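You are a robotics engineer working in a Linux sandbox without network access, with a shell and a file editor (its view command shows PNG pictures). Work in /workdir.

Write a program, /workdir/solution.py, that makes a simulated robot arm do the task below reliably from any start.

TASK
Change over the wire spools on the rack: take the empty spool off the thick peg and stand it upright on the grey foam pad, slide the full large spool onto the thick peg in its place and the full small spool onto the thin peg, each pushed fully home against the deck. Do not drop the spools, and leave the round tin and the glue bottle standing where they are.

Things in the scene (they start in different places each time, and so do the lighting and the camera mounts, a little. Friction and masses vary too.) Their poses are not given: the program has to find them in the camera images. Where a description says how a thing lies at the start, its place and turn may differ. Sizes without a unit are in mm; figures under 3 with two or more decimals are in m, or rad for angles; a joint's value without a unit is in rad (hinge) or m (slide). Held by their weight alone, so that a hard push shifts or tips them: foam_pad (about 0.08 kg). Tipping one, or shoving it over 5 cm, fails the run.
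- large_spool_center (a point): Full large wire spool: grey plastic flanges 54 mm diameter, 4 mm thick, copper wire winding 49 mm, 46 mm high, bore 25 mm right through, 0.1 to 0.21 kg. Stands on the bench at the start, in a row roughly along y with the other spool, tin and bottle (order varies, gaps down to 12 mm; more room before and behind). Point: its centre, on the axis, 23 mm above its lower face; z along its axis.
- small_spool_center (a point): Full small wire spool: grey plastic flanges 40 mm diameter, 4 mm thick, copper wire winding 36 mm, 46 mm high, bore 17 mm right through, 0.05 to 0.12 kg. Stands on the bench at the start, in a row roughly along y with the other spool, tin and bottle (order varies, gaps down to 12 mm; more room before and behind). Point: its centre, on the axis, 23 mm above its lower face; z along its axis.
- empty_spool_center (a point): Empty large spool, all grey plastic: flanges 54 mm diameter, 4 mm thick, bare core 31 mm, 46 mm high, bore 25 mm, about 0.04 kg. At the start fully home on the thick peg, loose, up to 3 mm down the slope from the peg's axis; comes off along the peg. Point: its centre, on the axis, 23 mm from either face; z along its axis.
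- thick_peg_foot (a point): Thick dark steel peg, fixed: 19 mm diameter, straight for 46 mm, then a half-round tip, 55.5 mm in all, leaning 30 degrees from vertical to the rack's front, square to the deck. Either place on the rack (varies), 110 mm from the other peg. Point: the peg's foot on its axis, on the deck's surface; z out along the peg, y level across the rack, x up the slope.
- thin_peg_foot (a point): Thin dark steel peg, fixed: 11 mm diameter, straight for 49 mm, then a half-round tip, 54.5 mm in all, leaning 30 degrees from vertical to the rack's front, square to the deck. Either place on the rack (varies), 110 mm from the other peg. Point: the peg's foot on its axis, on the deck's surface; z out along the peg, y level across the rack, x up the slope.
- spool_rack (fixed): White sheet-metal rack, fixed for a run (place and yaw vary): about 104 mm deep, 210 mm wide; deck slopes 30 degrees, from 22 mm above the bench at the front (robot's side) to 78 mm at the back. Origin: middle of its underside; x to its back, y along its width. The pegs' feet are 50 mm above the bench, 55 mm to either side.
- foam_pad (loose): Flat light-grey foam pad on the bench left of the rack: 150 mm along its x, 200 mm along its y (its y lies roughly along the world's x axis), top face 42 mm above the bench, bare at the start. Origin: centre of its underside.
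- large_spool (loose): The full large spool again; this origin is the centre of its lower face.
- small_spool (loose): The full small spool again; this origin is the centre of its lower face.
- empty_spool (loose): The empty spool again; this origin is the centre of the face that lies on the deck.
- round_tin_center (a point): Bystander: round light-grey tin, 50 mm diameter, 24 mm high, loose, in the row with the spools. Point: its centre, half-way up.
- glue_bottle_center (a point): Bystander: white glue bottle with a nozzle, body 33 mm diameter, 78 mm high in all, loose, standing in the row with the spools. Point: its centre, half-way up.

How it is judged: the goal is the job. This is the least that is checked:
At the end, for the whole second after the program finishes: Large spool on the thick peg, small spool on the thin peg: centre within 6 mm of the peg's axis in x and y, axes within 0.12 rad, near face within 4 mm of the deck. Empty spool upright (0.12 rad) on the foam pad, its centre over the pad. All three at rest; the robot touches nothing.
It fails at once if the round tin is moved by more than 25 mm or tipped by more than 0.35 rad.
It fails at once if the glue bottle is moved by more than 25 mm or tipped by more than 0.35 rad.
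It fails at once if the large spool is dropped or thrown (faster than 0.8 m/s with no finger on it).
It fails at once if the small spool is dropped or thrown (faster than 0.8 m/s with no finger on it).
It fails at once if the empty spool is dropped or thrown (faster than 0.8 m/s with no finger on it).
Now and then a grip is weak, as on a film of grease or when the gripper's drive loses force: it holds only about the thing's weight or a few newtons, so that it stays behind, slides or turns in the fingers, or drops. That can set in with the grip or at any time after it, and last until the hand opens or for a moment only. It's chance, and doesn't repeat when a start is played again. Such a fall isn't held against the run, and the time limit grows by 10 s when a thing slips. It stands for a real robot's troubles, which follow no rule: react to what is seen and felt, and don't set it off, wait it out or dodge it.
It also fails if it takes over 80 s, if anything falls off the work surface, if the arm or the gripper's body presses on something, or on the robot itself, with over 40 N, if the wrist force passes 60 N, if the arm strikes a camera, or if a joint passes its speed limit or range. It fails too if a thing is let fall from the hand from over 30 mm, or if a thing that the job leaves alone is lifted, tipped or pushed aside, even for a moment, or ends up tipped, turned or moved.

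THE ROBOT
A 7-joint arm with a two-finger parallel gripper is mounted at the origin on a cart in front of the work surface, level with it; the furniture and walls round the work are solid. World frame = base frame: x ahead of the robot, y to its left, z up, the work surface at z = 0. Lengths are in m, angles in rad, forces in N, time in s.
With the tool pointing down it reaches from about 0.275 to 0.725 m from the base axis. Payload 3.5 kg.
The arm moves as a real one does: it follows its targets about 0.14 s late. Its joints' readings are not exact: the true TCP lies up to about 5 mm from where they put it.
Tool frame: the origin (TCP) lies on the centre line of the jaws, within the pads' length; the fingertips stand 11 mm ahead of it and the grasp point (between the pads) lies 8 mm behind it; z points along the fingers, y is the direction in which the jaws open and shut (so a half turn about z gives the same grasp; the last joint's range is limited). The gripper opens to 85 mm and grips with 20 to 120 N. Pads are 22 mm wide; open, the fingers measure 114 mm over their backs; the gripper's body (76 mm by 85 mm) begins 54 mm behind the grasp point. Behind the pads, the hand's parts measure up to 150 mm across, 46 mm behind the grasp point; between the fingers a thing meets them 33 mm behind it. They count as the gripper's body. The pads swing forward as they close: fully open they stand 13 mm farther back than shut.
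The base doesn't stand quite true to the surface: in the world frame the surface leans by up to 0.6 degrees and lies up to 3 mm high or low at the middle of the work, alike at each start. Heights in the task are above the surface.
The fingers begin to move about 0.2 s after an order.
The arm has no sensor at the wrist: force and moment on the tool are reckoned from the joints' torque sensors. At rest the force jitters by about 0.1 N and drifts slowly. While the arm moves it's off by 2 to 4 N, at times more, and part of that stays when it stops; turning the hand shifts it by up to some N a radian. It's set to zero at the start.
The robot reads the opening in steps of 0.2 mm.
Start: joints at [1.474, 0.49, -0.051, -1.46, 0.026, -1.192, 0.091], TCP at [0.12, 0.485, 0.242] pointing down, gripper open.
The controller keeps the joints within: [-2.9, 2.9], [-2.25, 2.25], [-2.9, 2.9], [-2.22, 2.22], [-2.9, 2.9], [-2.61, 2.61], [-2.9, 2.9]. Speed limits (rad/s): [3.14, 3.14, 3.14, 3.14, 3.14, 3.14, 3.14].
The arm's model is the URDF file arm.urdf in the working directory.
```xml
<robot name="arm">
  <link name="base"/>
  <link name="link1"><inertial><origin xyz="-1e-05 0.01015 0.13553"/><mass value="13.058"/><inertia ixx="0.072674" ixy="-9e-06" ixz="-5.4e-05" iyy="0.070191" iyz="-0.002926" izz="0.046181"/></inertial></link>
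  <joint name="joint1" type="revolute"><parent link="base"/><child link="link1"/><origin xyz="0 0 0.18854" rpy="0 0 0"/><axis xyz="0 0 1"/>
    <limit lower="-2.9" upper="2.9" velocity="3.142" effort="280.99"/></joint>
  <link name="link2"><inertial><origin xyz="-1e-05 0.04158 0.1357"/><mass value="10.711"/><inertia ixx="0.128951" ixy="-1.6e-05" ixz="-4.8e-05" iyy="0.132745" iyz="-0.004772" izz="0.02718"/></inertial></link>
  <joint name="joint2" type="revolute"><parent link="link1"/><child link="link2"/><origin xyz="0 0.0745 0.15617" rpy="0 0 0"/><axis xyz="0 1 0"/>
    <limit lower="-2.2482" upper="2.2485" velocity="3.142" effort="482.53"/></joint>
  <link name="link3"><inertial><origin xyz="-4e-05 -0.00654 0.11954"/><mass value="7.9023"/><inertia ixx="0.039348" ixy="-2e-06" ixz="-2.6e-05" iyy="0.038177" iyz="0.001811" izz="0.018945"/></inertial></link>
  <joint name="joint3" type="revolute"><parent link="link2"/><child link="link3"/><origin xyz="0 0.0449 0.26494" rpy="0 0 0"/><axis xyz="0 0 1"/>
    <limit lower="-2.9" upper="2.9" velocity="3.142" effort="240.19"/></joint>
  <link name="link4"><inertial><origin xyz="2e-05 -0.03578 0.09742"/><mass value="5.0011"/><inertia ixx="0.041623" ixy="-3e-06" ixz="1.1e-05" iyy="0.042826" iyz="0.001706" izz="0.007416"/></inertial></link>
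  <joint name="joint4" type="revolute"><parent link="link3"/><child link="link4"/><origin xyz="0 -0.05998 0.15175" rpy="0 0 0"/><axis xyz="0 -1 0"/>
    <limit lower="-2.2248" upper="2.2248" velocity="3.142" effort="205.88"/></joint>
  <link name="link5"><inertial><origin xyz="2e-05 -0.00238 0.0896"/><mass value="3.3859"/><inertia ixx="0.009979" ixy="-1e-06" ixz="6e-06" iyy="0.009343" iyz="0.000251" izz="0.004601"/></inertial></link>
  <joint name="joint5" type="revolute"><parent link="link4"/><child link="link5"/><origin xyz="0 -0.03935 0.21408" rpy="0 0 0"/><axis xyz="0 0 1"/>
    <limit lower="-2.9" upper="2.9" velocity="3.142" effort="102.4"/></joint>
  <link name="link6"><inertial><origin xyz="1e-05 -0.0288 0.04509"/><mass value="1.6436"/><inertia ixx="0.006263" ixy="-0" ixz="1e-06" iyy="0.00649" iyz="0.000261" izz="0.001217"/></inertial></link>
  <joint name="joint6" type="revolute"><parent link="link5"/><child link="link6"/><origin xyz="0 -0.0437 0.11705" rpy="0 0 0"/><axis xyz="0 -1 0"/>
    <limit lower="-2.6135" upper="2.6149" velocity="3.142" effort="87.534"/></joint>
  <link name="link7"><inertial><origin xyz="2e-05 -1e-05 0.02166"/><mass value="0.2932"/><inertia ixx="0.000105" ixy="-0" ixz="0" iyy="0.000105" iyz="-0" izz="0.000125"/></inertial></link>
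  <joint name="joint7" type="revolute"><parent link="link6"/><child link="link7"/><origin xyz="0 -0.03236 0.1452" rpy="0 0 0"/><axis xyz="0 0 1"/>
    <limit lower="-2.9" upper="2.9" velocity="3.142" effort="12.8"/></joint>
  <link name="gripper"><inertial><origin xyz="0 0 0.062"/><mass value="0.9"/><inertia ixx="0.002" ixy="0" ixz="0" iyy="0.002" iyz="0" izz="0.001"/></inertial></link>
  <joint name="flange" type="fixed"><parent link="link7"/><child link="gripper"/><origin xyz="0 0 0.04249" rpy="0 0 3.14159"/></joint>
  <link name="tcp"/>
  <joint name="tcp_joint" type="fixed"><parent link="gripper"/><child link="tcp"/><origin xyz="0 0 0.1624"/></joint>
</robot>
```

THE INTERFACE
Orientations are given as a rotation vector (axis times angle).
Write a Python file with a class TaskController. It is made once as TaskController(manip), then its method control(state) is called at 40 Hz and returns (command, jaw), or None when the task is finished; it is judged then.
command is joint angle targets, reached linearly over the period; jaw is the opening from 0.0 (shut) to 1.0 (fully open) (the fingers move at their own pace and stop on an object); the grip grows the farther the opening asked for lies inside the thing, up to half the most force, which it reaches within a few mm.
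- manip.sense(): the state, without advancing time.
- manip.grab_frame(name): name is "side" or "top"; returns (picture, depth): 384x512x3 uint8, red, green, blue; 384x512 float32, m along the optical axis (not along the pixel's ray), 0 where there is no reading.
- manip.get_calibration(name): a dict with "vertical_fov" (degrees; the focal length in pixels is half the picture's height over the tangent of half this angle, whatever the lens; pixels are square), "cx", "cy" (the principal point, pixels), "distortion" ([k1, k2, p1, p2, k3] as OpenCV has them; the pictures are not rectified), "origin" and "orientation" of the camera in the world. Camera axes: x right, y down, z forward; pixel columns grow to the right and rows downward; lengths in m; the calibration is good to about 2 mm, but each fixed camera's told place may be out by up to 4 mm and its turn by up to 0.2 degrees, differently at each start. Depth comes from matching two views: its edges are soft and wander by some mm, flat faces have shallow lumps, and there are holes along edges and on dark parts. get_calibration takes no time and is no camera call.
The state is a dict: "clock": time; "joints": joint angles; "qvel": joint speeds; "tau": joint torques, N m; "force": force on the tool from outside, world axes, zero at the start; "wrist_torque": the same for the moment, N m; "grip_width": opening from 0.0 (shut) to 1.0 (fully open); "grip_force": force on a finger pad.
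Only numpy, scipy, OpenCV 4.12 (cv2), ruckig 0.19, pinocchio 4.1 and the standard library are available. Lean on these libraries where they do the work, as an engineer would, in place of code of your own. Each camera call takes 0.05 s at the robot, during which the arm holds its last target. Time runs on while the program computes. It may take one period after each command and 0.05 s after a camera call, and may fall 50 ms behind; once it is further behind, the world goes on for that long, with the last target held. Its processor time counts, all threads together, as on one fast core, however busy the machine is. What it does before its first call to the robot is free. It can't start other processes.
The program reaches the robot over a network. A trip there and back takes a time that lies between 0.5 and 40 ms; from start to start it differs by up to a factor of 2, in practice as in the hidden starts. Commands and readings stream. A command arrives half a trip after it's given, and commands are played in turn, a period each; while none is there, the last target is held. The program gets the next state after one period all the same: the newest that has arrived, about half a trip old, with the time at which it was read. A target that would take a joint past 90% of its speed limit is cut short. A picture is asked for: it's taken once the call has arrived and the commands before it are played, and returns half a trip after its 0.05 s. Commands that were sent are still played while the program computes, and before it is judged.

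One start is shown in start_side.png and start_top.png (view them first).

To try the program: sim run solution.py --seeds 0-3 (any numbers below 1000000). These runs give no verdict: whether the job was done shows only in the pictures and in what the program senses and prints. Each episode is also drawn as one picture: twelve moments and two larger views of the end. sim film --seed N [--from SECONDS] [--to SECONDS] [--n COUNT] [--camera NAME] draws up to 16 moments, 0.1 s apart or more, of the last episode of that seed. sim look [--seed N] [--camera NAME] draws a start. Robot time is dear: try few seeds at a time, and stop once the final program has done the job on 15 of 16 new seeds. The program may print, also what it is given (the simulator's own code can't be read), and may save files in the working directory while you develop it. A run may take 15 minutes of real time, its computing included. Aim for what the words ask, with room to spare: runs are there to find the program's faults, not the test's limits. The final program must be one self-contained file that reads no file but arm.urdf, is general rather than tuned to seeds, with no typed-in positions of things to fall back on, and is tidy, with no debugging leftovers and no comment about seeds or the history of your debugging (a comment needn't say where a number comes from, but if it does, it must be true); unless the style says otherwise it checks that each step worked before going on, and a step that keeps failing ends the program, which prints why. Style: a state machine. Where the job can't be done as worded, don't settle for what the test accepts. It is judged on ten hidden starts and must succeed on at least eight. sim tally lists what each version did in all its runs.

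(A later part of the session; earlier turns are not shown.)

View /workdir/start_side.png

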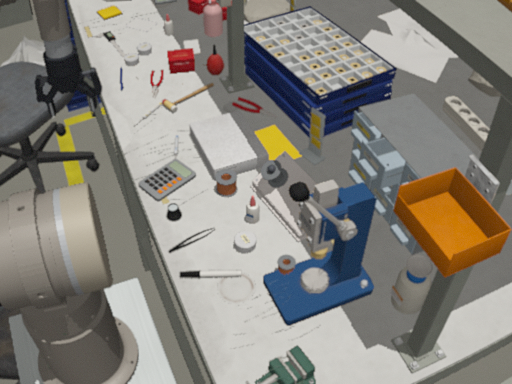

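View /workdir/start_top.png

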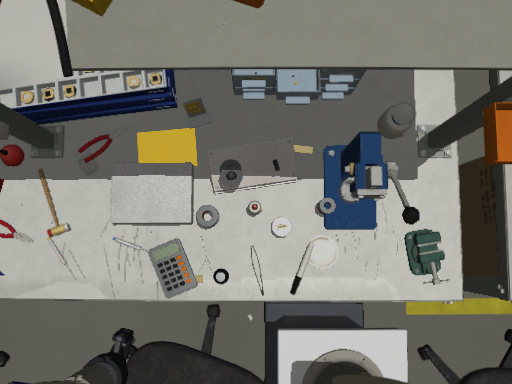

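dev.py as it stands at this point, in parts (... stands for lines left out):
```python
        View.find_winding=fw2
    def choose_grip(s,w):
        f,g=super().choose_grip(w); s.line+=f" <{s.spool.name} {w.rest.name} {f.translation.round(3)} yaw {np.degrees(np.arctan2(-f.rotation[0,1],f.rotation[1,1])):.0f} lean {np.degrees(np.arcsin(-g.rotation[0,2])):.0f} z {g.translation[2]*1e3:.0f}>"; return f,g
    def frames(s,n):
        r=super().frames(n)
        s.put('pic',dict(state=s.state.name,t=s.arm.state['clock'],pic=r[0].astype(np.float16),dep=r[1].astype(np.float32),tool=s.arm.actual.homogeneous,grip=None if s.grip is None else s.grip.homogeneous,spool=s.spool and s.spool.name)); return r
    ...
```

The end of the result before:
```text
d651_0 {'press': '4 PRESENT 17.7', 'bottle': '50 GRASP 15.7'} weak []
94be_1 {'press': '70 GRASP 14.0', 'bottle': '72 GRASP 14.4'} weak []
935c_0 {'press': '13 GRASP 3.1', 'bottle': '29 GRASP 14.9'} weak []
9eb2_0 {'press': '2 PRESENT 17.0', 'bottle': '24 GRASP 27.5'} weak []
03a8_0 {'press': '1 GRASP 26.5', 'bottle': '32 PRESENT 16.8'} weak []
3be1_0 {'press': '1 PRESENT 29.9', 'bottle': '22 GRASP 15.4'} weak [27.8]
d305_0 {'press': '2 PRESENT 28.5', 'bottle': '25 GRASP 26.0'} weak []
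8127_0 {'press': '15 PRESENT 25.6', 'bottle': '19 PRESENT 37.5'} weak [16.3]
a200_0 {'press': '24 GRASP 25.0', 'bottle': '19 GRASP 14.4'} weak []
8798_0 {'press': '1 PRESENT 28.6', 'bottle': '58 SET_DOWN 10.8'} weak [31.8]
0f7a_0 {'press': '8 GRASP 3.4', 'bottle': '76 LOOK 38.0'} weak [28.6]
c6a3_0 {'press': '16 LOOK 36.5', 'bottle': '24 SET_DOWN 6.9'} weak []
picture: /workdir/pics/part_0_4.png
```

```bash
cd /workdir; cat > t9.py <<'E'
from solution import *
from lg import load
o=[]
for i in ('03a8_0','8798_0','d305_0','3be1_0'):
    d=load(i);c=Camera(d['cal'][0]);c.level(d['pic'][0]['dep'])
    ps=[p for p in d['pic'] if p['state']=='ALIGN'];p=min(ps,key=lambda p:p['tool'][1,3]);T=pin.SE3(p['tool'])
    im=cv2.resize((255*(np.float32(p['pic'])[...,::-1]/255)**.6).astype(np.uint8),None,fx=6,fy=6,interpolation=cv2.INTER_CUBIC)
    H=hand_points(.054 if 'large' in p['spool'] else .04)
    for u in c.project(placed(T,H[H[:,2]>-.13])): cv2.circle(im,tuple(np.round((u+.5)*6).astype(int)),2,(0,0,255),-1)
    u=(c.project(T.translation)*6).astype(int);o.append(im[u[1]-200:u[1]+400,u[0]-300:u[0]+500])
    L=[l for l in d['log'] if abs(l['clock']-p['t'])<1.5];F=np.array([l['force'] for l in L]);print(i,T.translation.round(3),np.ptp(F,axis=0).round(1))
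cv2.imwrite('v1.png',np.vstack([np.hstack(o[:2]),np.hstack(o[2:])]))
E
python3 t9.py
```

View /workdir/v1.png

```text
03a8_0 [0.544 0.081 0.138] [6.6 4.9 3.5]
8798_0 [0.541 0.088 0.138] [5.5 4.8 5.4]
d305_0 [0.573 0.092 0.14 ] [5.2 7.2 5.1]
3be1_0 [0.581 0.09  0.147] [6.2 4.7 4.4]
```

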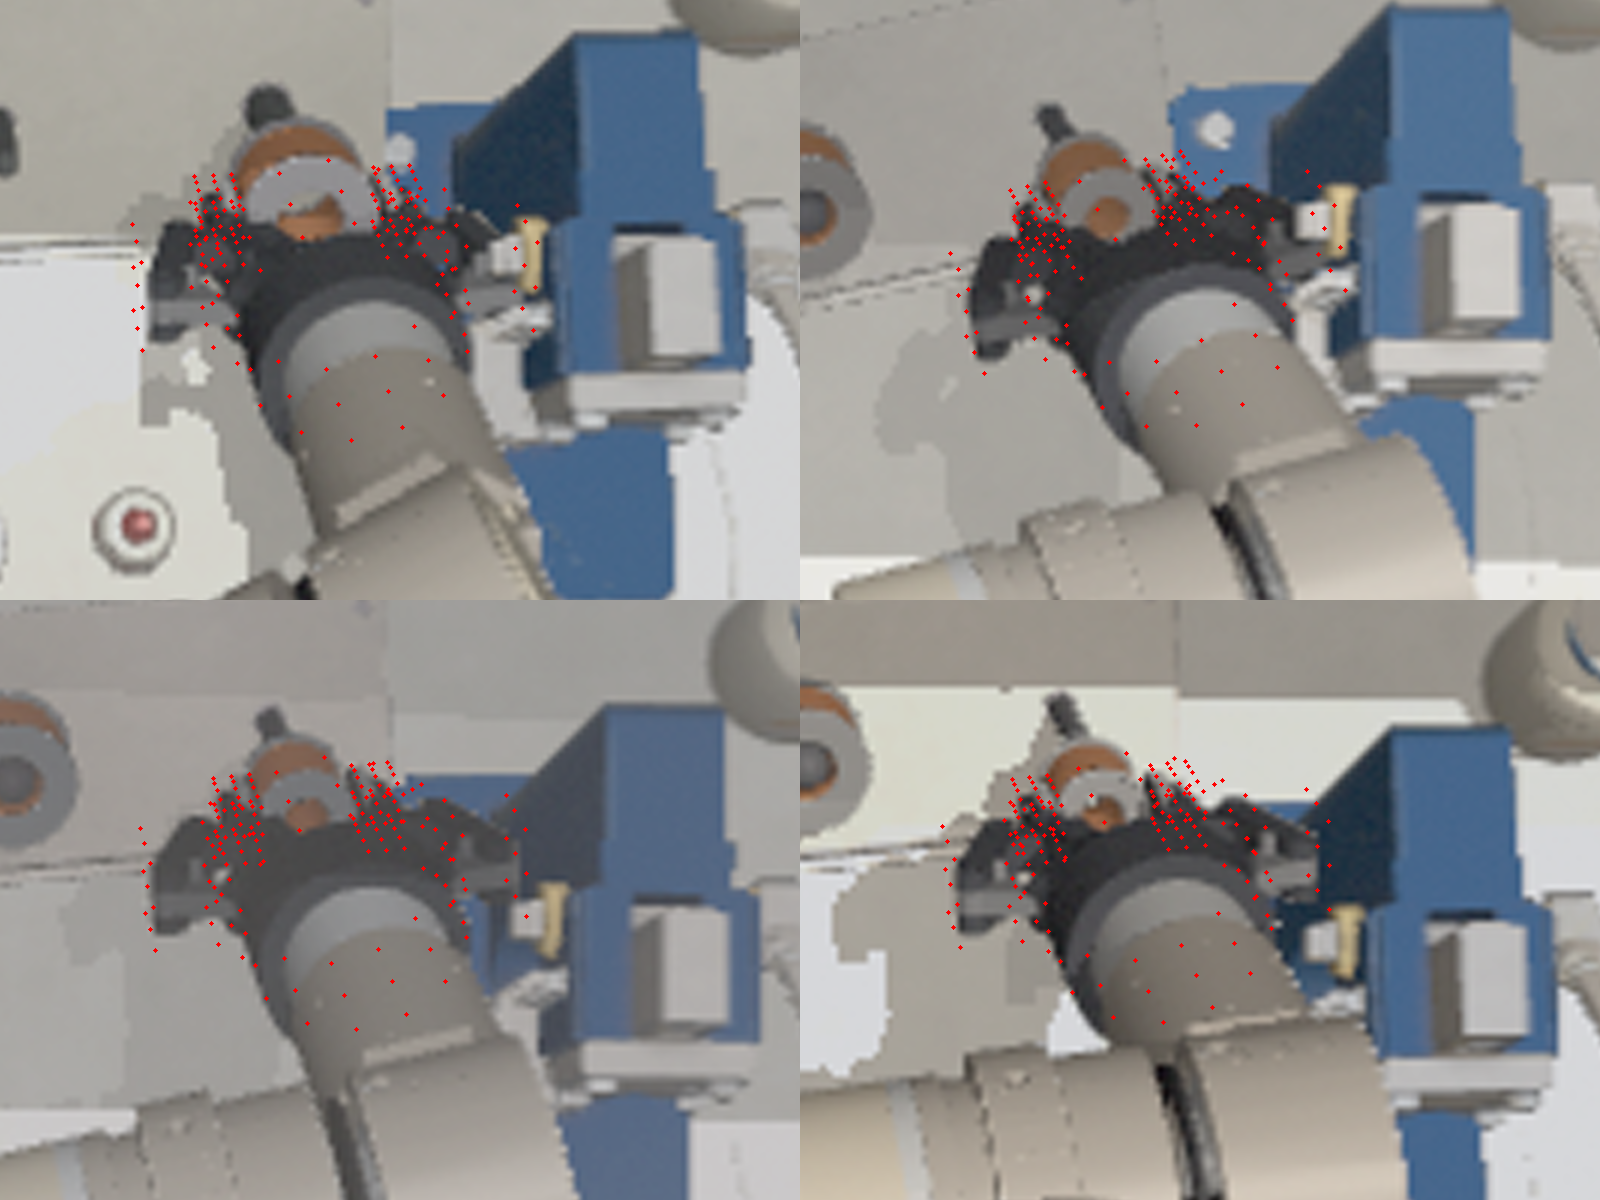

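```bash
cd /workdir; cp solution.py sol_v1.py; python3 - <<'E'
s=open('solution.py').read()
def rep(a,b):
    global s
    assert s.count(a)==1,(s.count(a),a)
    s=s.replace(a,b)

# ---- vision: lying spools
rep('''def round_matches(height, radius, top, bore=0.0, floor=0.0):
    """Misfits and places of the best few matches of an upright cylinder."""
    r = np.hypot(*template_grid(radius + 12 * MM))
    weight = (r < radius) + 0.5 * ((r >= radius) & (r < radius + 10 * MM))
    misfit = misfit_map(height, floor + top * ((r < radius) & (r >= bore)), weight)
    best = (misfit == ndimage.minimum_filter(misfit, 9)) & (misfit < 22 * MM)
    return sorted(zip(misfit[best], MAP_XY[best]), key=lambda match: match[0])[:10]
''','''def round_matches(height, radius, top, bore=0.0, floor=0.0):
    """Misfits and places of the best few matches of an upright cylinder."""
    r = np.hypot(*template_grid(radius + 12 * MM))
    weight = (r < radius) + 0.5 * ((r >= radius) & (r < radius + 10 * MM))
    misfit = misfit_map(height, floor + top * ((r < radius) & (r >= bore)), weight)
    best = (misfit == ndimage.minimum_filter(misfit, 9)) & (misfit < 22 * MM)
    return sorted(zip(misfit[best], MAP_XY[best]), key=lambda match: match[0])[:10]
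''')
a=s.index("    def snap(self");b=s.index("    def find_peg(")
s=s[:a]+'''    def slide(self, pixels, normals, edge, reach):
        """The shift, of at most `reach` pixels each way, that lays an outline on edges, and their strength."""
        shift = np.zeros(2)
        for span, step in ((reach, 0.5), (0.5, 0.1)):
            axis = np.arange(-span, span + step / 2, step)
            shifts = shift + np.dstack(np.meshgrid(axis, axis)).reshape(-1, 2)
            at = pixels + shifts[:, None]
            response = edge(self.sample(at + 0.6 * normals) - self.sample(at - 0.6 * normals))
            strength = np.sqrt(np.maximum(response, 0) + 0.01).mean(1)
            shift = shifts[np.argmax(strength)]
        return shift, strength.max() ** 2 - 0.01

    def snap(self, pose, shapes, edge, reach, far_side=False):
        """The move in the pose's xy plane that lays shapes, given in its frame, on edges, and their strength.

        With far_side, only the arc that the hand leaves in view is used.
        """
        outlines = [self.outline(placed(pose, shape)) for shape in shapes]
        pixels, normals = (np.concatenate(part) for part in zip(*outlines))
        if far_side:
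            foot, head, ahead = self.camera.project(placed(pose, HEIGHT * np.array([0 * EZ, EZ, EX])))
            keep = normals @ unit(unit(foot - head) + unit(ahead - foot)) > np.cos(1.0)
            pixels, normals = pixels[keep], normals[keep]
        shift, strength = self.slide(pixels, normals, edge, reach)
        anchor = pose.act(np.concatenate(shapes).mean(0))
        return self.camera.displacement(anchor, shift, pose.rotation[:, 2]), strength

'''+s[b:]
rep('''    def find_winding(self, pose, spool):''','''    def find_lying(self, spool, centre):
        """A spool on its side with its centre near this point; or None."""
        def part(pose, radius, low, high):
            return self.outline(placed(pose, np.r_[ring(radius, low, 24), ring(radius, high, 24)]))

        def fit(yaw):
            pose = along(pin.SE3(rot(EZ, yaw) @ rot(EY, -np.pi / 2), centre), -HEIGHT / 2)
            pixels, normals = part(pose, spool.core, FLANGE, HEIGHT - FLANGE)
            if spool is EMPTY:      # the sides of the core and the outer edges of the flanges
                axis = unit(np.subtract(*self.camera.project(placed(pose, np.outer([HEIGHT, 0], EZ)))))
                parts = [(pixels, normals, np.abs(normals @ axis) < 0.5)]
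                for low, outwards in ((0, -axis), (HEIGHT - FLANGE, axis)):
                    pixels, normals = part(pose, spool.radius, low, low + FLANGE)
                    parts.append((pixels, normals, normals @ outwards > -0.5))
                pixels, normals, keep = (np.concatenate(column) for column in zip(*parts))
                pixels, normals = pixels[keep], normals[keep]
            shift, strength = self.slide(pixels, normals, dark_inside if spool is EMPTY else copper_inside, 5)
            return strength, yaw, moved(pose, self.camera.displacement(centre, shift, EZ))

        _, rough, _ = max(map(fit, np.radians(np.arange(0, 180, 10))), key=lambda found: found[0])
        strength, _, pose = max(map(fit, rough + np.radians(np.arange(-6, 7, 2))), key=lambda found: found[0])
        return pose if strength > 0.1 else None

    def find_winding(self, pose, spool):''')

# ---- hand model
rep("block((-17, 0, 17), (45, 62 + 0.3 * half), (-54, -70, -90))]","block((-13, 0, 13), (45, 55 + 0.45 * half), (-54, -70, -90))]")

# ---- scene
rep("        self.first_stand = {spool: self.spools[spool].pose for spool in (LARGE, SMALL)}\n","        self.pushed_home = set()\n")
rep('''        for spool, pose in self.first_stand.items():
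            self.fixed[disc(pose.translation, spool.radius + 11 * MM) & (self.fixed < 0.06)] = 0
''','''        for spool in (LARGE, SMALL):
            self.fixed[disc(self.spools[spool].centre, spool.radius + 11 * MM) & (self.fixed < 0.06)] = 0
''')
rep('''    rest: Rest
    pose: pin.SE3
''','''    rest: Rest
    pose: pin.SE3

    @property
    def centre(self):
        return self.pose.act(HEIGHT / 2 * EZ)
''')
rep("(where.pose.act(HEIGHT / 2 * EZ) - point)[:2]","(where.centre - point)[:2]")
rep("        return where.rest is Rest.ON_PEG\n","        return where.rest is Rest.ON_PEG and spool in self.pushed_home\n")
rep('''    def confirm(self, view, spool):''','''    def find_fallen(self, view, spool):
        """Look for a spool on its side wherever something new rises from the bench or the pad."""
        relief = view.height - self.fixed
        for other, where in self.spools.items():
            relief[disc(where.centre, other.radius + 12 * MM)] = 0
        for _, xy in round_matches(relief, spool.radius, 1.4 * spool.radius)[:3]:
            floor = PAD_HEIGHT if self.pad.margin(np.r_[xy, 0]) > 0 else 0.0
            if 1.1 * spool.radius < view.height[disc(xy, 8 * MM)].mean() - floor < 2 * spool.radius + 8 * MM:
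                pose = view.find_lying(spool, np.r_[xy, floor + spool.radius])
                if pose is not None:
                    return pose
        return None

    def confirm(self, view, spool):''')
rep('''        for rest, find in ((Rest.ON_PEG, self.find_on_peg), (Rest.UPRIGHT, self.find_standing)):
''','''        finders = {Rest.ON_PEG: self.find_on_peg, Rest.UPRIGHT: self.find_standing, Rest.LYING: self.find_fallen}
        for rest, find in finders.items():
''')
rep('''        raise Setback(f"the {spool.name} cannot be found")''','''        raise Setback(f"the {spool.name} is not on its peg, nor standing or lying on the bench or the pad")''')
rep('''            if spool not in self.spools:
''','''            if spool not in self.spools:
                self.pushed_home.discard(spool)
''')

# ---- arm
rep('''    def recalibrate(self, error):''','''    @property
    def grip_is_weak(self):
        return self.state["grip_force"] < 35

    def can_follow(self, poses):
        q = self.q
        for pose in poses:
            q = self.inverse(pose, q, steps=4)
            if np.linalg.norm(pin.log6(self.forward(q).actInv(pose)).vector) > 2 * MM:
                return False
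        return True

    def recalibrate(self, error):''')
a=s.index("    def move(self");b=s.index("    def close(")
s=s[:a]+'''    def move(self, *waypoints, settle=0.0, unless=lambda: False):
        """Returns False if it was called off, in which case the arm stops where it is."""
        for pose in trajectory(self.target, list(waypoints), DT):
            yield from self.step(pose)
            if unless():
                yield from self.halt()
                return False
        yield from self.wait(settle)
        return True

    def halt(self):
        here = self.actual
        for _ in range(10):
            yield from self.step(here)

'''+s[b:]
rep('''        if self.state["grip_force"] < 25:
            raise Setback("the grip is weak")
''','')
rep("def feel(self, direction, distance, speed, stop_force, guided=0.0):","def feel(self, direction, distance, speed, stop_force, guided=0.0, unless=lambda gone: False):")
rep('''Returns the distance gone and whether
        the hand was held up.''','''Returns the distance gone and whether
        the hand was held up or called off.''')
rep('''            patience = 40''','''            if unless(gone):
                yield from self.halt()
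                return gone, True
            patience = 40''')

a=s.index("# ------------------------------------------------------------- state machine")
s=s[:a]+'''# ------------------------------------------------------------- state machine

class State(Enum):
    SURVEY = auto()
    CHOOSE = auto()
    APPROACH = auto()
    CLOSE = auto()
    PULL_OFF = auto()
    SET_DOWN = auto()
    PRESENT = auto()
    ALIGN = auto()
    PUSH_HOME = auto()
    RELEASE = auto()
    LOOK = auto()
    PUT_BACK = auto()
    RECOVER = auto()
    DONE = auto()


LOOKOUT = pin.SE3(rot(EZ, 0.6) @ FLIP, np.array([0.2, 0.43, 0.2]))     # the arm hides nothing from here
CRUISE = 0.135          # height of the TCP at which the empty hand clears the things of the job
HOVER = 75 * MM         # from the deck to a spool held in front of its peg
CREEP = 13 * MM         # speed at which an unexpected contact stays well within the force limit
MAX_SETBACKS = 4        # for each spool


class TaskController:
    def __init__(self, manip):
        self.manip = manip
        self.arm = Arm()
        self.calibration = manip.get_calibration("top")
        self.camera = self.scene = self.obstacles = None
        self.spool = None           # the spool being dealt with
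        self.grip = None            # the tool's pose in that spool's frame
        self.gripped_at = None      # the tool's pose when it took hold
        self.foot = None            # its peg's foot, turned about the peg to give the hand room
        self.left_at = None         # where the hand stood it down, by the joint readings
        self.missed = False         # whether the present grip has missed the peg once
        self.setbacks = {}
        self.state = State.SURVEY
        self.machine = self.run()

    def control(self, state):
        self.arm.state = state
        if self.arm.q is None:
            self.arm.q = np.array(state["joints"], float)
        try:
            next(self.machine)
        except StopIteration:
            return None
        return self.arm.q, self.arm.opening / JAW_SPAN

    def run(self):
        """Each state is a method of its name: it moves the arm and returns the next state."""
        try:
            while self.state is not State.DONE:
                try:
                    self.state = yield from getattr(self, self.state.name.lower())()
                except Setback as setback:
                    self.note_setback(setback)
                    self.state = State.RECOVER if self.scene else State.SURVEY
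            self.report("done: both full spools are home and the empty one stands on the pad")
        except Failure as failure:
            self.report(f"giving up in {self.state.name}: {failure}")

    def report(self, text):
        print(f"{self.arm.state['clock']:5.1f} s  {text}")

    def note_setback(self, why):
        self.setbacks[self.spool] = self.setbacks.get(self.spool, 0) + 1
        if self.setbacks[self.spool] > MAX_SETBACKS:
            raise Failure(f"{why} (after {MAX_SETBACKS} setbacks already)")
        self.report(f"setback in {self.state.name}" + (f" ({self.spool.name})" if self.spool else "") + f": {why}")

    # -- sensing

    def frames(self, count):
        return merge_frames([self.manip.grab_frame("top") for _ in range(count)])

    def view(self, count=1):
        return View(self.camera, *self.frames(count))

    @property
    def held_pose(self):
        return self.arm.actual * self.grip.inverse()

    @property
    def open_width(self):
        return 2 * self.spool.radius + 24 * MM

    # -- planning

    def body(self, opening=None):
        """Points on the hand and on what it holds, in the tool frame."""
        points = hand_points(opening or self.arm.opening)
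        if self.arm.held_width:
            points = np.r_[points, placed(self.grip.inverse(), spool_points(self.spool))]
        return points

    def crowding_at(self, tool, back, points):
        """How crowded the last stretch of the way in to a pose is; `back` leads out along it."""
        return self.obstacles.crowding([moved(tool, share * back) for share in np.linspace(0, 1, 7)], points)

    def first_reachable(self, options):
        """Of options (cost, waypoints, result), the result of the cheapest that the arm can follow."""
        start = self.arm.target
        for _, waypoints, result in sorted(options, key=lambda option: option[0])[:60]:
            if self.arm.can_follow(trajectory(start, waypoints, 0.1)):
                return result
        raise Setback("the arm cannot reach where it should go")

    def route(self, endings, heights):
        """The clearest way up to one of the heights, across, and in along one of the endings."""
        here, points, options = self.arm.target, self.body(), []
        ways_up = (EZ, -here.rotation[:, 2])
        for (rank, height), ending, detour, way in product(enumerate(heights), endings, (0, 0.07), ways_up):
            waypoints = list(ending)
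            if detour:
                middle = pin.SE3.Interpolate(here, ending[0], 0.4)
                rise = max(height - middle.translation[2], 0)
                waypoints.insert(0, moved(middle, detour * EY + rise * EZ))
            rise = height - here.translation[2]
            if rise > 3 * MM:
                waypoints.insert(0, moved(here, way * rise / way[2]))
            crowding = self.obstacles.crowding(trajectory(here, waypoints, 0.06), points)
            options.append((crowding + 0.05 * rank + detour + 1e-4 * len(options), waypoints, waypoints))
        return self.first_reachable(options)

    def choose_roll(self, pose, grip):
        """The pose on the peg, turned about the peg if that keeps the hand clear of its surroundings."""
        points, options = hand_points(self.open_width), []
        for roll in (0, 0.45, 0.9):
            frame = turned(pose, EZ, roll)
            crowding = self.crowding_at(frame * grip, HOVER * pose.rotation[:, 2], points)
            options.append((crowding + 0.8 * roll, [along(frame, HOVER) * grip], frame))
        return self.first_reachable(options)

    def choose_grip(self, where):
        """The spool's frame, turned to suit the jaws, and the grip that leaves the hand most room."""
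        if where.rest is Rest.ON_PEG:
            grip = flange_grip(0, DEEP if self.spool is EMPTY else SHALLOW)
            return self.choose_roll(where.pose, grip), grip
        if where.rest is Rest.UPRIGHT:
            choices = [(standing(where.pose.translation, yaw), flange_grip(lean, depth),
                        0.05 * abs(yaw - self.scene.rack.yaw) + 2 * lean + 0.5 * (depth == SHALLOW))
                       for yaw, lean, depth in product(np.radians(np.arange(-90, 121, 15)),
                                                       (0, 0.13, 0.26), (DEEP, SHALLOW))]
        else:   # slantwise by either flange, so that the hand can slant the other way to stand it up
            ends = (where.pose, turned(along(where.pose, HEIGHT), EX, np.pi))
            choices = [(end, turned(flange_grip(lean, self.spool.radius - 22 * MM), EZ, flip), lean)
                       for end, lean, flip in product(ends, np.radians([45, 55, 65]), (0, np.pi))]
        points, options = hand_points(self.open_width), []
        for frame, grip, dislike in choices:
            tool = frame * grip
            crowding = self.crowding_at(tool, -0.09 * tool.rotation[:, 2], points)
            options.append((crowding + dislike, [along(tool, -0.09), tool], (frame, grip)))
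        return self.first_reachable(options)

    def choose_stand(self):
        """Where to stand the held spool: the empty one on the pad, a full one on free bench near by."""
        here, pad = self.held_pose, self.scene.pad
        heading = np.arctan2(-here.rotation[0, 1], here.rotation[1, 1])
        if self.spool is EMPTY:
            # Turned a quarter, it shows the error across the rack's slope when it is seen again.
            floor, heading = PAD_HEIGHT, heading + np.pi / 2
            centre = pad.pose.translation[:2] - 20 * MM * unit(pad.pose.translation[:2])
            spots = [centre + offset for offset in product((0, -0.02, 0.02), (0, -0.04, 0.04))]
            spots = [xy for xy in spots if pad.margin(np.r_[xy, 0]) > 40 * MM]
        else:
            floor, centre = 0.0, self.gripped_at.translation[:2]
            reach = np.linalg.norm(MAP_XY, axis=-1)
            free = self.obstacles.room > self.spool.radius + 15 * MM
            free &= (reach > 0.4) & (reach < 0.62) & (MAP_XY[..., 0] > LOOKOUT.translation[0] + 0.16)
            spots = MAP_XY[::10, ::10][free[::10, ::10]]
            spots = sorted(spots, key=lambda xy: np.linalg.norm(xy - centre))[:25]
        points, options = hand_points(self.open_width), []
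        for xy, turn in product(spots, np.radians(np.arange(-180, 180, 30))):
            stand = standing(np.r_[xy, floor], heading + turn)
            tool = stand * self.grip
            cost = self.crowding_at(tool, 0.08 * EZ, points) + 5 * np.linalg.norm(xy - centre) + 0.2 * abs(turn)
            options.append((cost, [moved(tool, max(0.05, CRUISE - tool.translation[2]) * EZ), tool], stand))
        return self.first_reachable(options)

    def hover_pose(self):
        """The tool's pose with the spool in front of its peg, where the hand hides it least from the camera."""
        lean = np.arcsin(-self.grip.rotation[0, 2])
        return turned(along(self.foot, HOVER), EY, -lean) * self.grip

    # -- states

    def survey(self):
        """Find the bench and everything on it."""
        picture, depth = self.frames(6)
        self.camera = Camera(self.calibration)
        self.arm.bench = self.camera.level(depth)
        self.scene = Scene(View(self.camera, picture, depth))
        yield from self.arm.step()
        return State.CHOOSE

    def choose(self):
        """Take up the first spool that is not in its place."""
        yield from self.arm.step()
        to_do = [spool for spool in SPOOLS if not self.scene.is_done(spool)]
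        if not to_do:
            return State.DONE
        self.spool, self.missed = to_do[0], False
        self.obstacles = self.scene.obstacles(without=self.spool)
        return State.APPROACH

    def approach(self):
        """Bring the open jaws round the spool."""
        frame, self.grip = self.choose_grip(self.scene.spools[self.spool])
        self.gripped_at = tool = frame * self.grip
        self.arm.opening = self.open_width
        above = along(tool, -max(0.06, (CRUISE - tool.translation[2]) / -tool.rotation[2, 2]))
        yield from self.arm.move(*self.route([[above, tool]], [CRUISE, CRUISE + 0.04]), settle=0.05)
        return State.CLOSE

    def close(self):
        arm, rest = self.arm, self.scene.spools[self.spool].rest
        yield from arm.close(2 * self.spool.radius)
        if arm.grip_is_weak:
            return State.PUT_BACK
        if rest is Rest.ON_PEG:
            self.foot = self.held_pose
            yield from arm.move(along(arm.actual, -2 * MM), settle=0.1)     # ease off the deck
            return State.PULL_OFF if self.spool is EMPTY else State.PUSH_HOME
        return State.PRESENT if rest is Rest.UPRIGHT and self.spool is not EMPTY else State.SET_DOWN

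    def pull_off(self):
        """Draw the empty spool off along its peg."""
        arm, felt = self.arm, self.held_pose
        seen, strength = self.view().find_outline(felt, self.spool, 4, far_side=True)
        across, out = felt.rotation[:, 1], felt.rotation[:, 2]
        if strength > 0.1:
            error = across * ((seen.translation - felt.translation) @ across)
            arm.recalibrate(error)
            self.gripped_at = moved(self.gripped_at, error)
        _, stopped = yield from arm.feel(out, HOVER, lambda gone: min(0.025 + 2 * max(gone, 0), 0.07),
                                         stop_force=25, guided=HOVER,
                                         unless=lambda gone: arm.grip_is_weak and gone < 35 * MM)
        return State.PUT_BACK if stopped else State.SET_DOWN

    def set_down(self):
        """Stand the spool upright, feeling for what is under it, and let go."""
        arm, stand = self.arm, self.choose_stand()
        tool = stand * self.grip
        ending = [moved(tool, max(0.05, CRUISE - tool.translation[2]) * EZ), moved(tool, 30 * MM * EZ)]
        yield from arm.move(*self.route([ending], [0.1, CRUISE, CRUISE + 0.03]), settle=0.2)
        _, landed = yield from arm.feel(-EZ, 39 * MM, lambda gone: CREEP, stop_force=5)
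        if not landed and not arm.grip_is_weak:
            self.note_setback("the spool was not felt to land")
        self.left_at = self.held_pose
        self.scene.spools[self.spool] = Whereabouts(Rest.UPRIGHT, stand)
        yield from arm.open(self.open_width)
        yield from arm.move(along(arm.target, -45 * MM))
        return State.LOOK

    def present(self):
        """Carry a full spool to the front of its peg, no higher than it must go."""
        arm, rack = self.arm, self.scene.rack
        self.foot = self.choose_roll(rack.foot(self.spool.peg), self.grip)
        hover = self.hover_pose()
        endings = [[moved(hover, rot(EZ, rack.yaw) @ np.array(offset) * MM), hover]
                   for offset in ((-45, 0, 0), (-40, 35, 0), (-10, 30, 25))]
        heights = arm.target.translation[2] + np.array([30, 70, 100, 125]) * MM

        def weak_while_lifting():
            return arm.grip_is_weak and np.linalg.norm((arm.actual.translation
                                                        - self.gripped_at.translation)[:2]) < 15 * MM

        arrived = yield from arm.move(*self.route(endings, heights), settle=0.3, unless=weak_while_lifting)
        return State.ALIGN if arrived else State.PUT_BACK

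    def align(self):
        """See how the spool sits in the hand, and line it up with the peg."""
        seen, turn = self.view().find_winding(self.held_pose, self.spool) or (None, np.inf)
        if abs(turn) > 0.3:
            self.note_setback("the spool has turned in the fingers")
            return State.SET_DOWN
        if abs(turn) < 0.07:    # within the error of the sighting
            seen = along(turned(along(seen, HEIGHT / 2), EY, -turn), -HEIGHT / 2)
        self.grip = seen.actInv(self.arm.actual)
        yield from self.arm.move(along(self.foot, HOVER - 3 * MM) * self.grip, settle=0.15)
        return State.PUSH_HOME

    def push_home(self):
        """Slide the spool down the peg until the deck stops it."""
        arm = self.arm
        gap = self.foot.actInv(arm.target * self.grip.inverse()).translation[2]
        gone, stopped = yield from arm.feel(-self.foot.rotation[:, 2], gap + 9 * MM,
                                            lambda gone: CREEP if gone < gap - 6 * MM else CREEP / 2,
                                            stop_force=9, guided=gap - 12 * MM)
        short = gap - gone
        if stopped and short < 6 * MM:
            self.scene.pushed_home.add(self.spool)
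            return State.RELEASE
        self.note_setback(f"the spool stopped {short / MM:.0f} mm short of the deck" if stopped
                          else "the spool was not felt to meet the deck")
        if short < 30 * MM:     # well on the peg: it gets another push with a fresh grip
            return State.RELEASE
        yield from arm.move(moved(arm.target, (HOVER - short) * self.foot.rotation[:, 2]))
        if self.missed:
            return State.SET_DOWN
        self.missed = True
        yield from arm.move(self.hover_pose(), settle=0.3)
        return State.ALIGN

    def release(self):
        """Let go of a spool on its peg, draw back and see that it stays."""
        arm, seat = self.arm, self.scene.rack.seat(self.spool.peg)
        self.scene.spools[self.spool] = Whereabouts(Rest.ON_PEG, seat)
        yield from arm.open(self.open_width)
        yield from arm.move(moved(arm.target, HOVER * seat.rotation[:, 2]))
        if all(map(self.scene.is_done, SPOOLS)):
            return State.LOOK
        yield from arm.wait(0.1)
        where = self.scene.confirm(self.view(), self.spool)
        if where is None:
            return State.LOOK
        self.scene.spools[self.spool] = where
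        return State.CHOOSE

    def look(self):
        """Get out of the camera's way and see where the spools are."""
        arm, scene = self.arm, self.scene
        if np.linalg.norm(arm.target.translation - LOOKOUT.translation) > 0.01:
            yield from arm.move(*self.route([[LOOKOUT]], [CRUISE + 0.01, CRUISE + 0.04]), settle=0.1)
        before = scene.spools
        scene.update(self.view(4))
        for spool, where in scene.spools.items():
            if where.rest is Rest.LYING and (spool not in before
                                             or np.linalg.norm(where.centre - before[spool].centre) > 3 * MM):
                yield from arm.wait(0.3)    # it may still be rolling
                return State.LOOK
        if self.left_at is not None:
            jaws, where = self.left_at.rotation[:, 1], scene.spools[self.spool]
            error = where.pose.translation - self.left_at.translation
            if where.rest is not Rest.UPRIGHT:
                self.note_setback("the spool did not stay upright")
            elif np.linalg.norm(error[:2]) < 20 * MM:
                arm.recalibrate(jaws * (error @ jaws))
            self.left_at = None
        return State.CHOOSE

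    def put_back(self):
        """The grip is weak or the spool sticks: lower it to where it was and take hold afresh."""
        arm = self.arm
        self.note_setback("the grip is weak" if arm.grip_is_weak else "the spool could not be taken up")
        back = self.gripped_at.translation - arm.target.translation
        if self.scene.spools[self.spool].rest is Rest.ON_PEG:
            back = self.foot_axis * (back @ self.foot_axis)
        distance = np.linalg.norm(back)
        if distance > 3 * MM:
            yield from arm.feel(unit(back), distance, lambda gone: CREEP, stop_force=5)
            yield from arm.wait(0.1)
        if distance > 8 * MM:
            return State.RECOVER
        yield from arm.open(self.open_width)
        yield from arm.move(self.gripped_at)
        return State.CLOSE

    def recover(self):
        """Get the hand free after a setback, without letting anything fall."""
        arm = self.arm
        self.left_at = None
        yield from arm.wait(0.1)
        if arm.held_width and np.linalg.norm(arm.target.translation - self.gripped_at.translation) > 25 * MM:
            return State.SET_DOWN
        yield from arm.open(self.open_width)
        if arm.target.translation[2] < CRUISE:
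            yield from arm.move(along(arm.target, -50 * MM))
        return State.LOOK
'''
rep('''        if self.scene.spools[self.spool].rest is Rest.ON_PEG:
            back = self.foot_axis * (back @ self.foot_axis)
''','''        where = self.scene.spools[self.spool]
        if where.rest is Rest.ON_PEG:
            back = where.pose.rotation[:, 2] * (back @ where.pose.rotation[:, 2])
''')
rep('''    def crowding(self, poses, points):''','''    @property
    def room(self):
        """For each cell, how far it is to the nearest thing on the bench."""
        return CELL * self.layers[0]

    def crowding(self, poses, points):''')
open('solution.py','w').write(s)
s=open('dev.py').read()
s=s.replace("    def frames(s,n):",'''    def choose_roll(s,p,g):
        f=super().choose_roll(p,g); s.line+=f" <roll {np.degrees(np.linalg.norm(pin.log3(p.rotation.T@f.rotation))):.0f}>"; return f
    def choose_stand(s):
        f=super().choose_stand(); s.line+=f" <stand {f.translation.round(3)} {np.degrees(pin.log3(f.rotation)[2]):.0f}>"; return f
    def frames(s,n):''')
open('dev.py','w').write(s)
E
sh go.sh 4,9,6,5
```

```text
seed 4: ran (46.08 s, 1.34 s of it while the program computed)
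  : {'wrist_N': 23.75, 'joint_speed': 0.63}
    id 03a8_1
     CHOOSE@0.9 <roll 52> <empty spool ON_PEG [0.594 0.083 0.049] yaw 49 lean -0 z 27> APPROACH@1.0 CLOSE@3.7 <recal [-3.1  2.7 -1.8]> PULL_OFF@4.8 <gone 63.1/75 False> <stand [0.499 0.402 0.042] 138> SET_DOWN@6.3 <gone 25.7/39 True> LOOK@11.6 <recal [-2.5 -2.8 -0. ]>
     18.2 s  setback in PUT_BACK (large spool): the grip is weak
     CHOOSE@13.9 <large spool UPRIGHT [0.462 0.076 0.   ] yaw -75 lean -0 z 27> APPROACH@14.3 CLOSE@17.0 <roll 52> PRESENT@17.9 PUT_BACK@18.2 CLOSE@18.8 <roll 52> PRESENT@19.7 <seen [-0.6  0.4  0. ] 1.1deg> ALIGN@23.0 PUSH_HOME@23.4 <gone 71.2/81 True> RELEASE@29.4 <seen [-1.6  0.1  0. ] -0.2deg>
     CHOOSE@30.5 <small spool UPRIGHT [0.489 0.271 0.   ] yaw 75 lean -0 z 27> APPROACH@30.6 CLOSE@32.0 <roll 0> PRESENT@32.9 <seen [-0.6 -0.9  0. ] 0.5deg> ALIGN@35.2 PUSH_HOME@35.6 <gone 71.5/81 True> RELEASE@41.7 LOOK@42.6
     44.8 s  done: both full spools are home and the empty one stands on the pad
     CHOOSE@44.4 DONE@44.8
seed 9: ran (40.91 s, 1.18 s of it while the program computed)
  : {'wrist_N': 22.61, 'joint_speed': 0.68}
    id 8798_1
     CHOOSE@1.1 <roll 0> <empty spool ON_PEG [0.564 0.206 0.049] yaw 13 lean -0 z 27> APPROACH@1.2 CLOSE@3.5 <recal [ 0.3 -1.2 -0. ]> PULL_OFF@4.6 <gone 62.2/75 False> <stand [0.529 0.403 0.042] 103> SET_DOWN@6.1 <gone 30.3/39 True> LOOK@11.8 <recal [4.1 1.  0. ]>
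     CHOOSE@13.4 <large spool UPRIGHT [0.466 0.113 0.   ] yaw 15 lean -0 z 27> APPROACH@13.9 CLOSE@16.1 <roll 0> PRESENT@16.9 <seen [-0.   0.1 -0. ] -0.1deg> ALIGN@18.3 PUSH_HOME@18.8 <gone 71.1/81 True> RELEASE@24.7 <seen [-1.4 -0.4  0. ] 0.5deg>
     CHOOSE@25.8 <small spool UPRIGHT [0.398 0.149 0.   ] yaw 15 lean -0 z 27> APPROACH@25.9 CLOSE@27.2 <roll 52> PRESENT@28.0 <seen [1.5 1.6 0. ] 0.5deg> ALIGN@29.8 PUSH_HOME@30.3 <gone 71.0/81 True> RELEASE@36.2 LOOK@37.1
     39.6 s  done: both full spools are home and the empty one stands on the pad
     CHOOSE@39.2 DONE@39.6
seed 6: ran (40.11 s, 0.92 s of it while the program computed)
  : {'wrist_N': 19.05, 'joint_speed': 0.65}
    id d305_1
     CHOOSE@0.9 <roll 0> <empty spool ON_PEG [0.608 0.206 0.049] yaw 7 lean -0 z 27> APPROACH@1.0 CLOSE@3.4 <recal [ 0.4 -3.2 -0. ]> PULL_OFF@4.5 <gone 64.3/75 False> <stand [0.485 0.446 0.042] 97> SET_DOWN@6.0 <gone 28.2/39 True> LOOK@11.7 <recal [-1.9 -0.2 -0. ]>
     CHOOSE@13.2 <large spool UPRIGHT [0.465 0.253 0.   ] yaw -0 lean -0 z 27> APPROACH@13.5 CLOSE@15.3 <roll 0> PRESENT@16.2 <seen [-1.5  0.5  0. ] -0.1deg> ALIGN@17.6 PUSH_HOME@18.0 <gone 70.9/81 True> RELEASE@24.0 <seen [-1.6  0.3  0. ] 0.4deg>
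     CHOOSE@25.0 <small spool UPRIGHT [0.493 0.096 0.   ] yaw 60 lean -0 z 27> APPROACH@25.1 CLOSE@26.7 <roll 26> PRESENT@27.6 <seen [-0.2  1.   0. ] 0.2deg> ALIGN@29.2 PUSH_HOME@29.6 <gone 70.2/81 True> RELEASE@35.4 LOOK@36.4
     38.8 s  done: both full spools are home and the empty one stands on the pad
     CHOOSE@38.5 DONE@38.8
seed 5: ran (42.19 s, 1.12 s of it while the program computed)
  : {'wrist_N': 21.79, 'joint_speed': 0.7}
    id 3be1_1
     CHOOSE@1.0 <roll 0> <empty spool ON_PEG [0.63  0.204 0.049] yaw 5 lean -0 z 27> APPROACH@1.1 CLOSE@3.5 <recal [ 0.2 -1.7 -0. ]> PULL_OFF@4.7 <gone 62.2/75 False> <stand [0.475 0.387 0.042] 95> SET_DOWN@6.2 <gone 27.5/39 True> LOOK@11.6 <recal [-1.9 -0.2 -0. ]>
     CHOOSE@13.1 <large spool UPRIGHT [0.397 0.134 0.   ] yaw -30 lean -0 z 27> APPROACH@13.6 CLOSE@15.5 <roll 0> PRESENT@16.4 <seen [-0.9  0.5  0. ] 1.1deg> ALIGN@18.0 PUSH_HOME@18.5 <gone 70.4/81 True> RELEASE@24.4 <seen [-1.1  0.3  0. ] -0.5deg>
     CHOOSE@25.4 <small spool UPRIGHT [0.543 0.058 0.   ] yaw 90 lean 7 z 38> APPROACH@25.5 CLOSE@27.9 <roll 26> PRESENT@28.7 <seen [-4.7  2.5  0. ] 0.8deg> ALIGN@30.9 PUSH_HOME@31.5 <gone 71.4/81 True> RELEASE@37.5 LOOK@38.5
     40.9 s  done: both full spools are home and the empty one stands on the pad
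     CHOOSE@40.5 DONE@40.9
4 run
```

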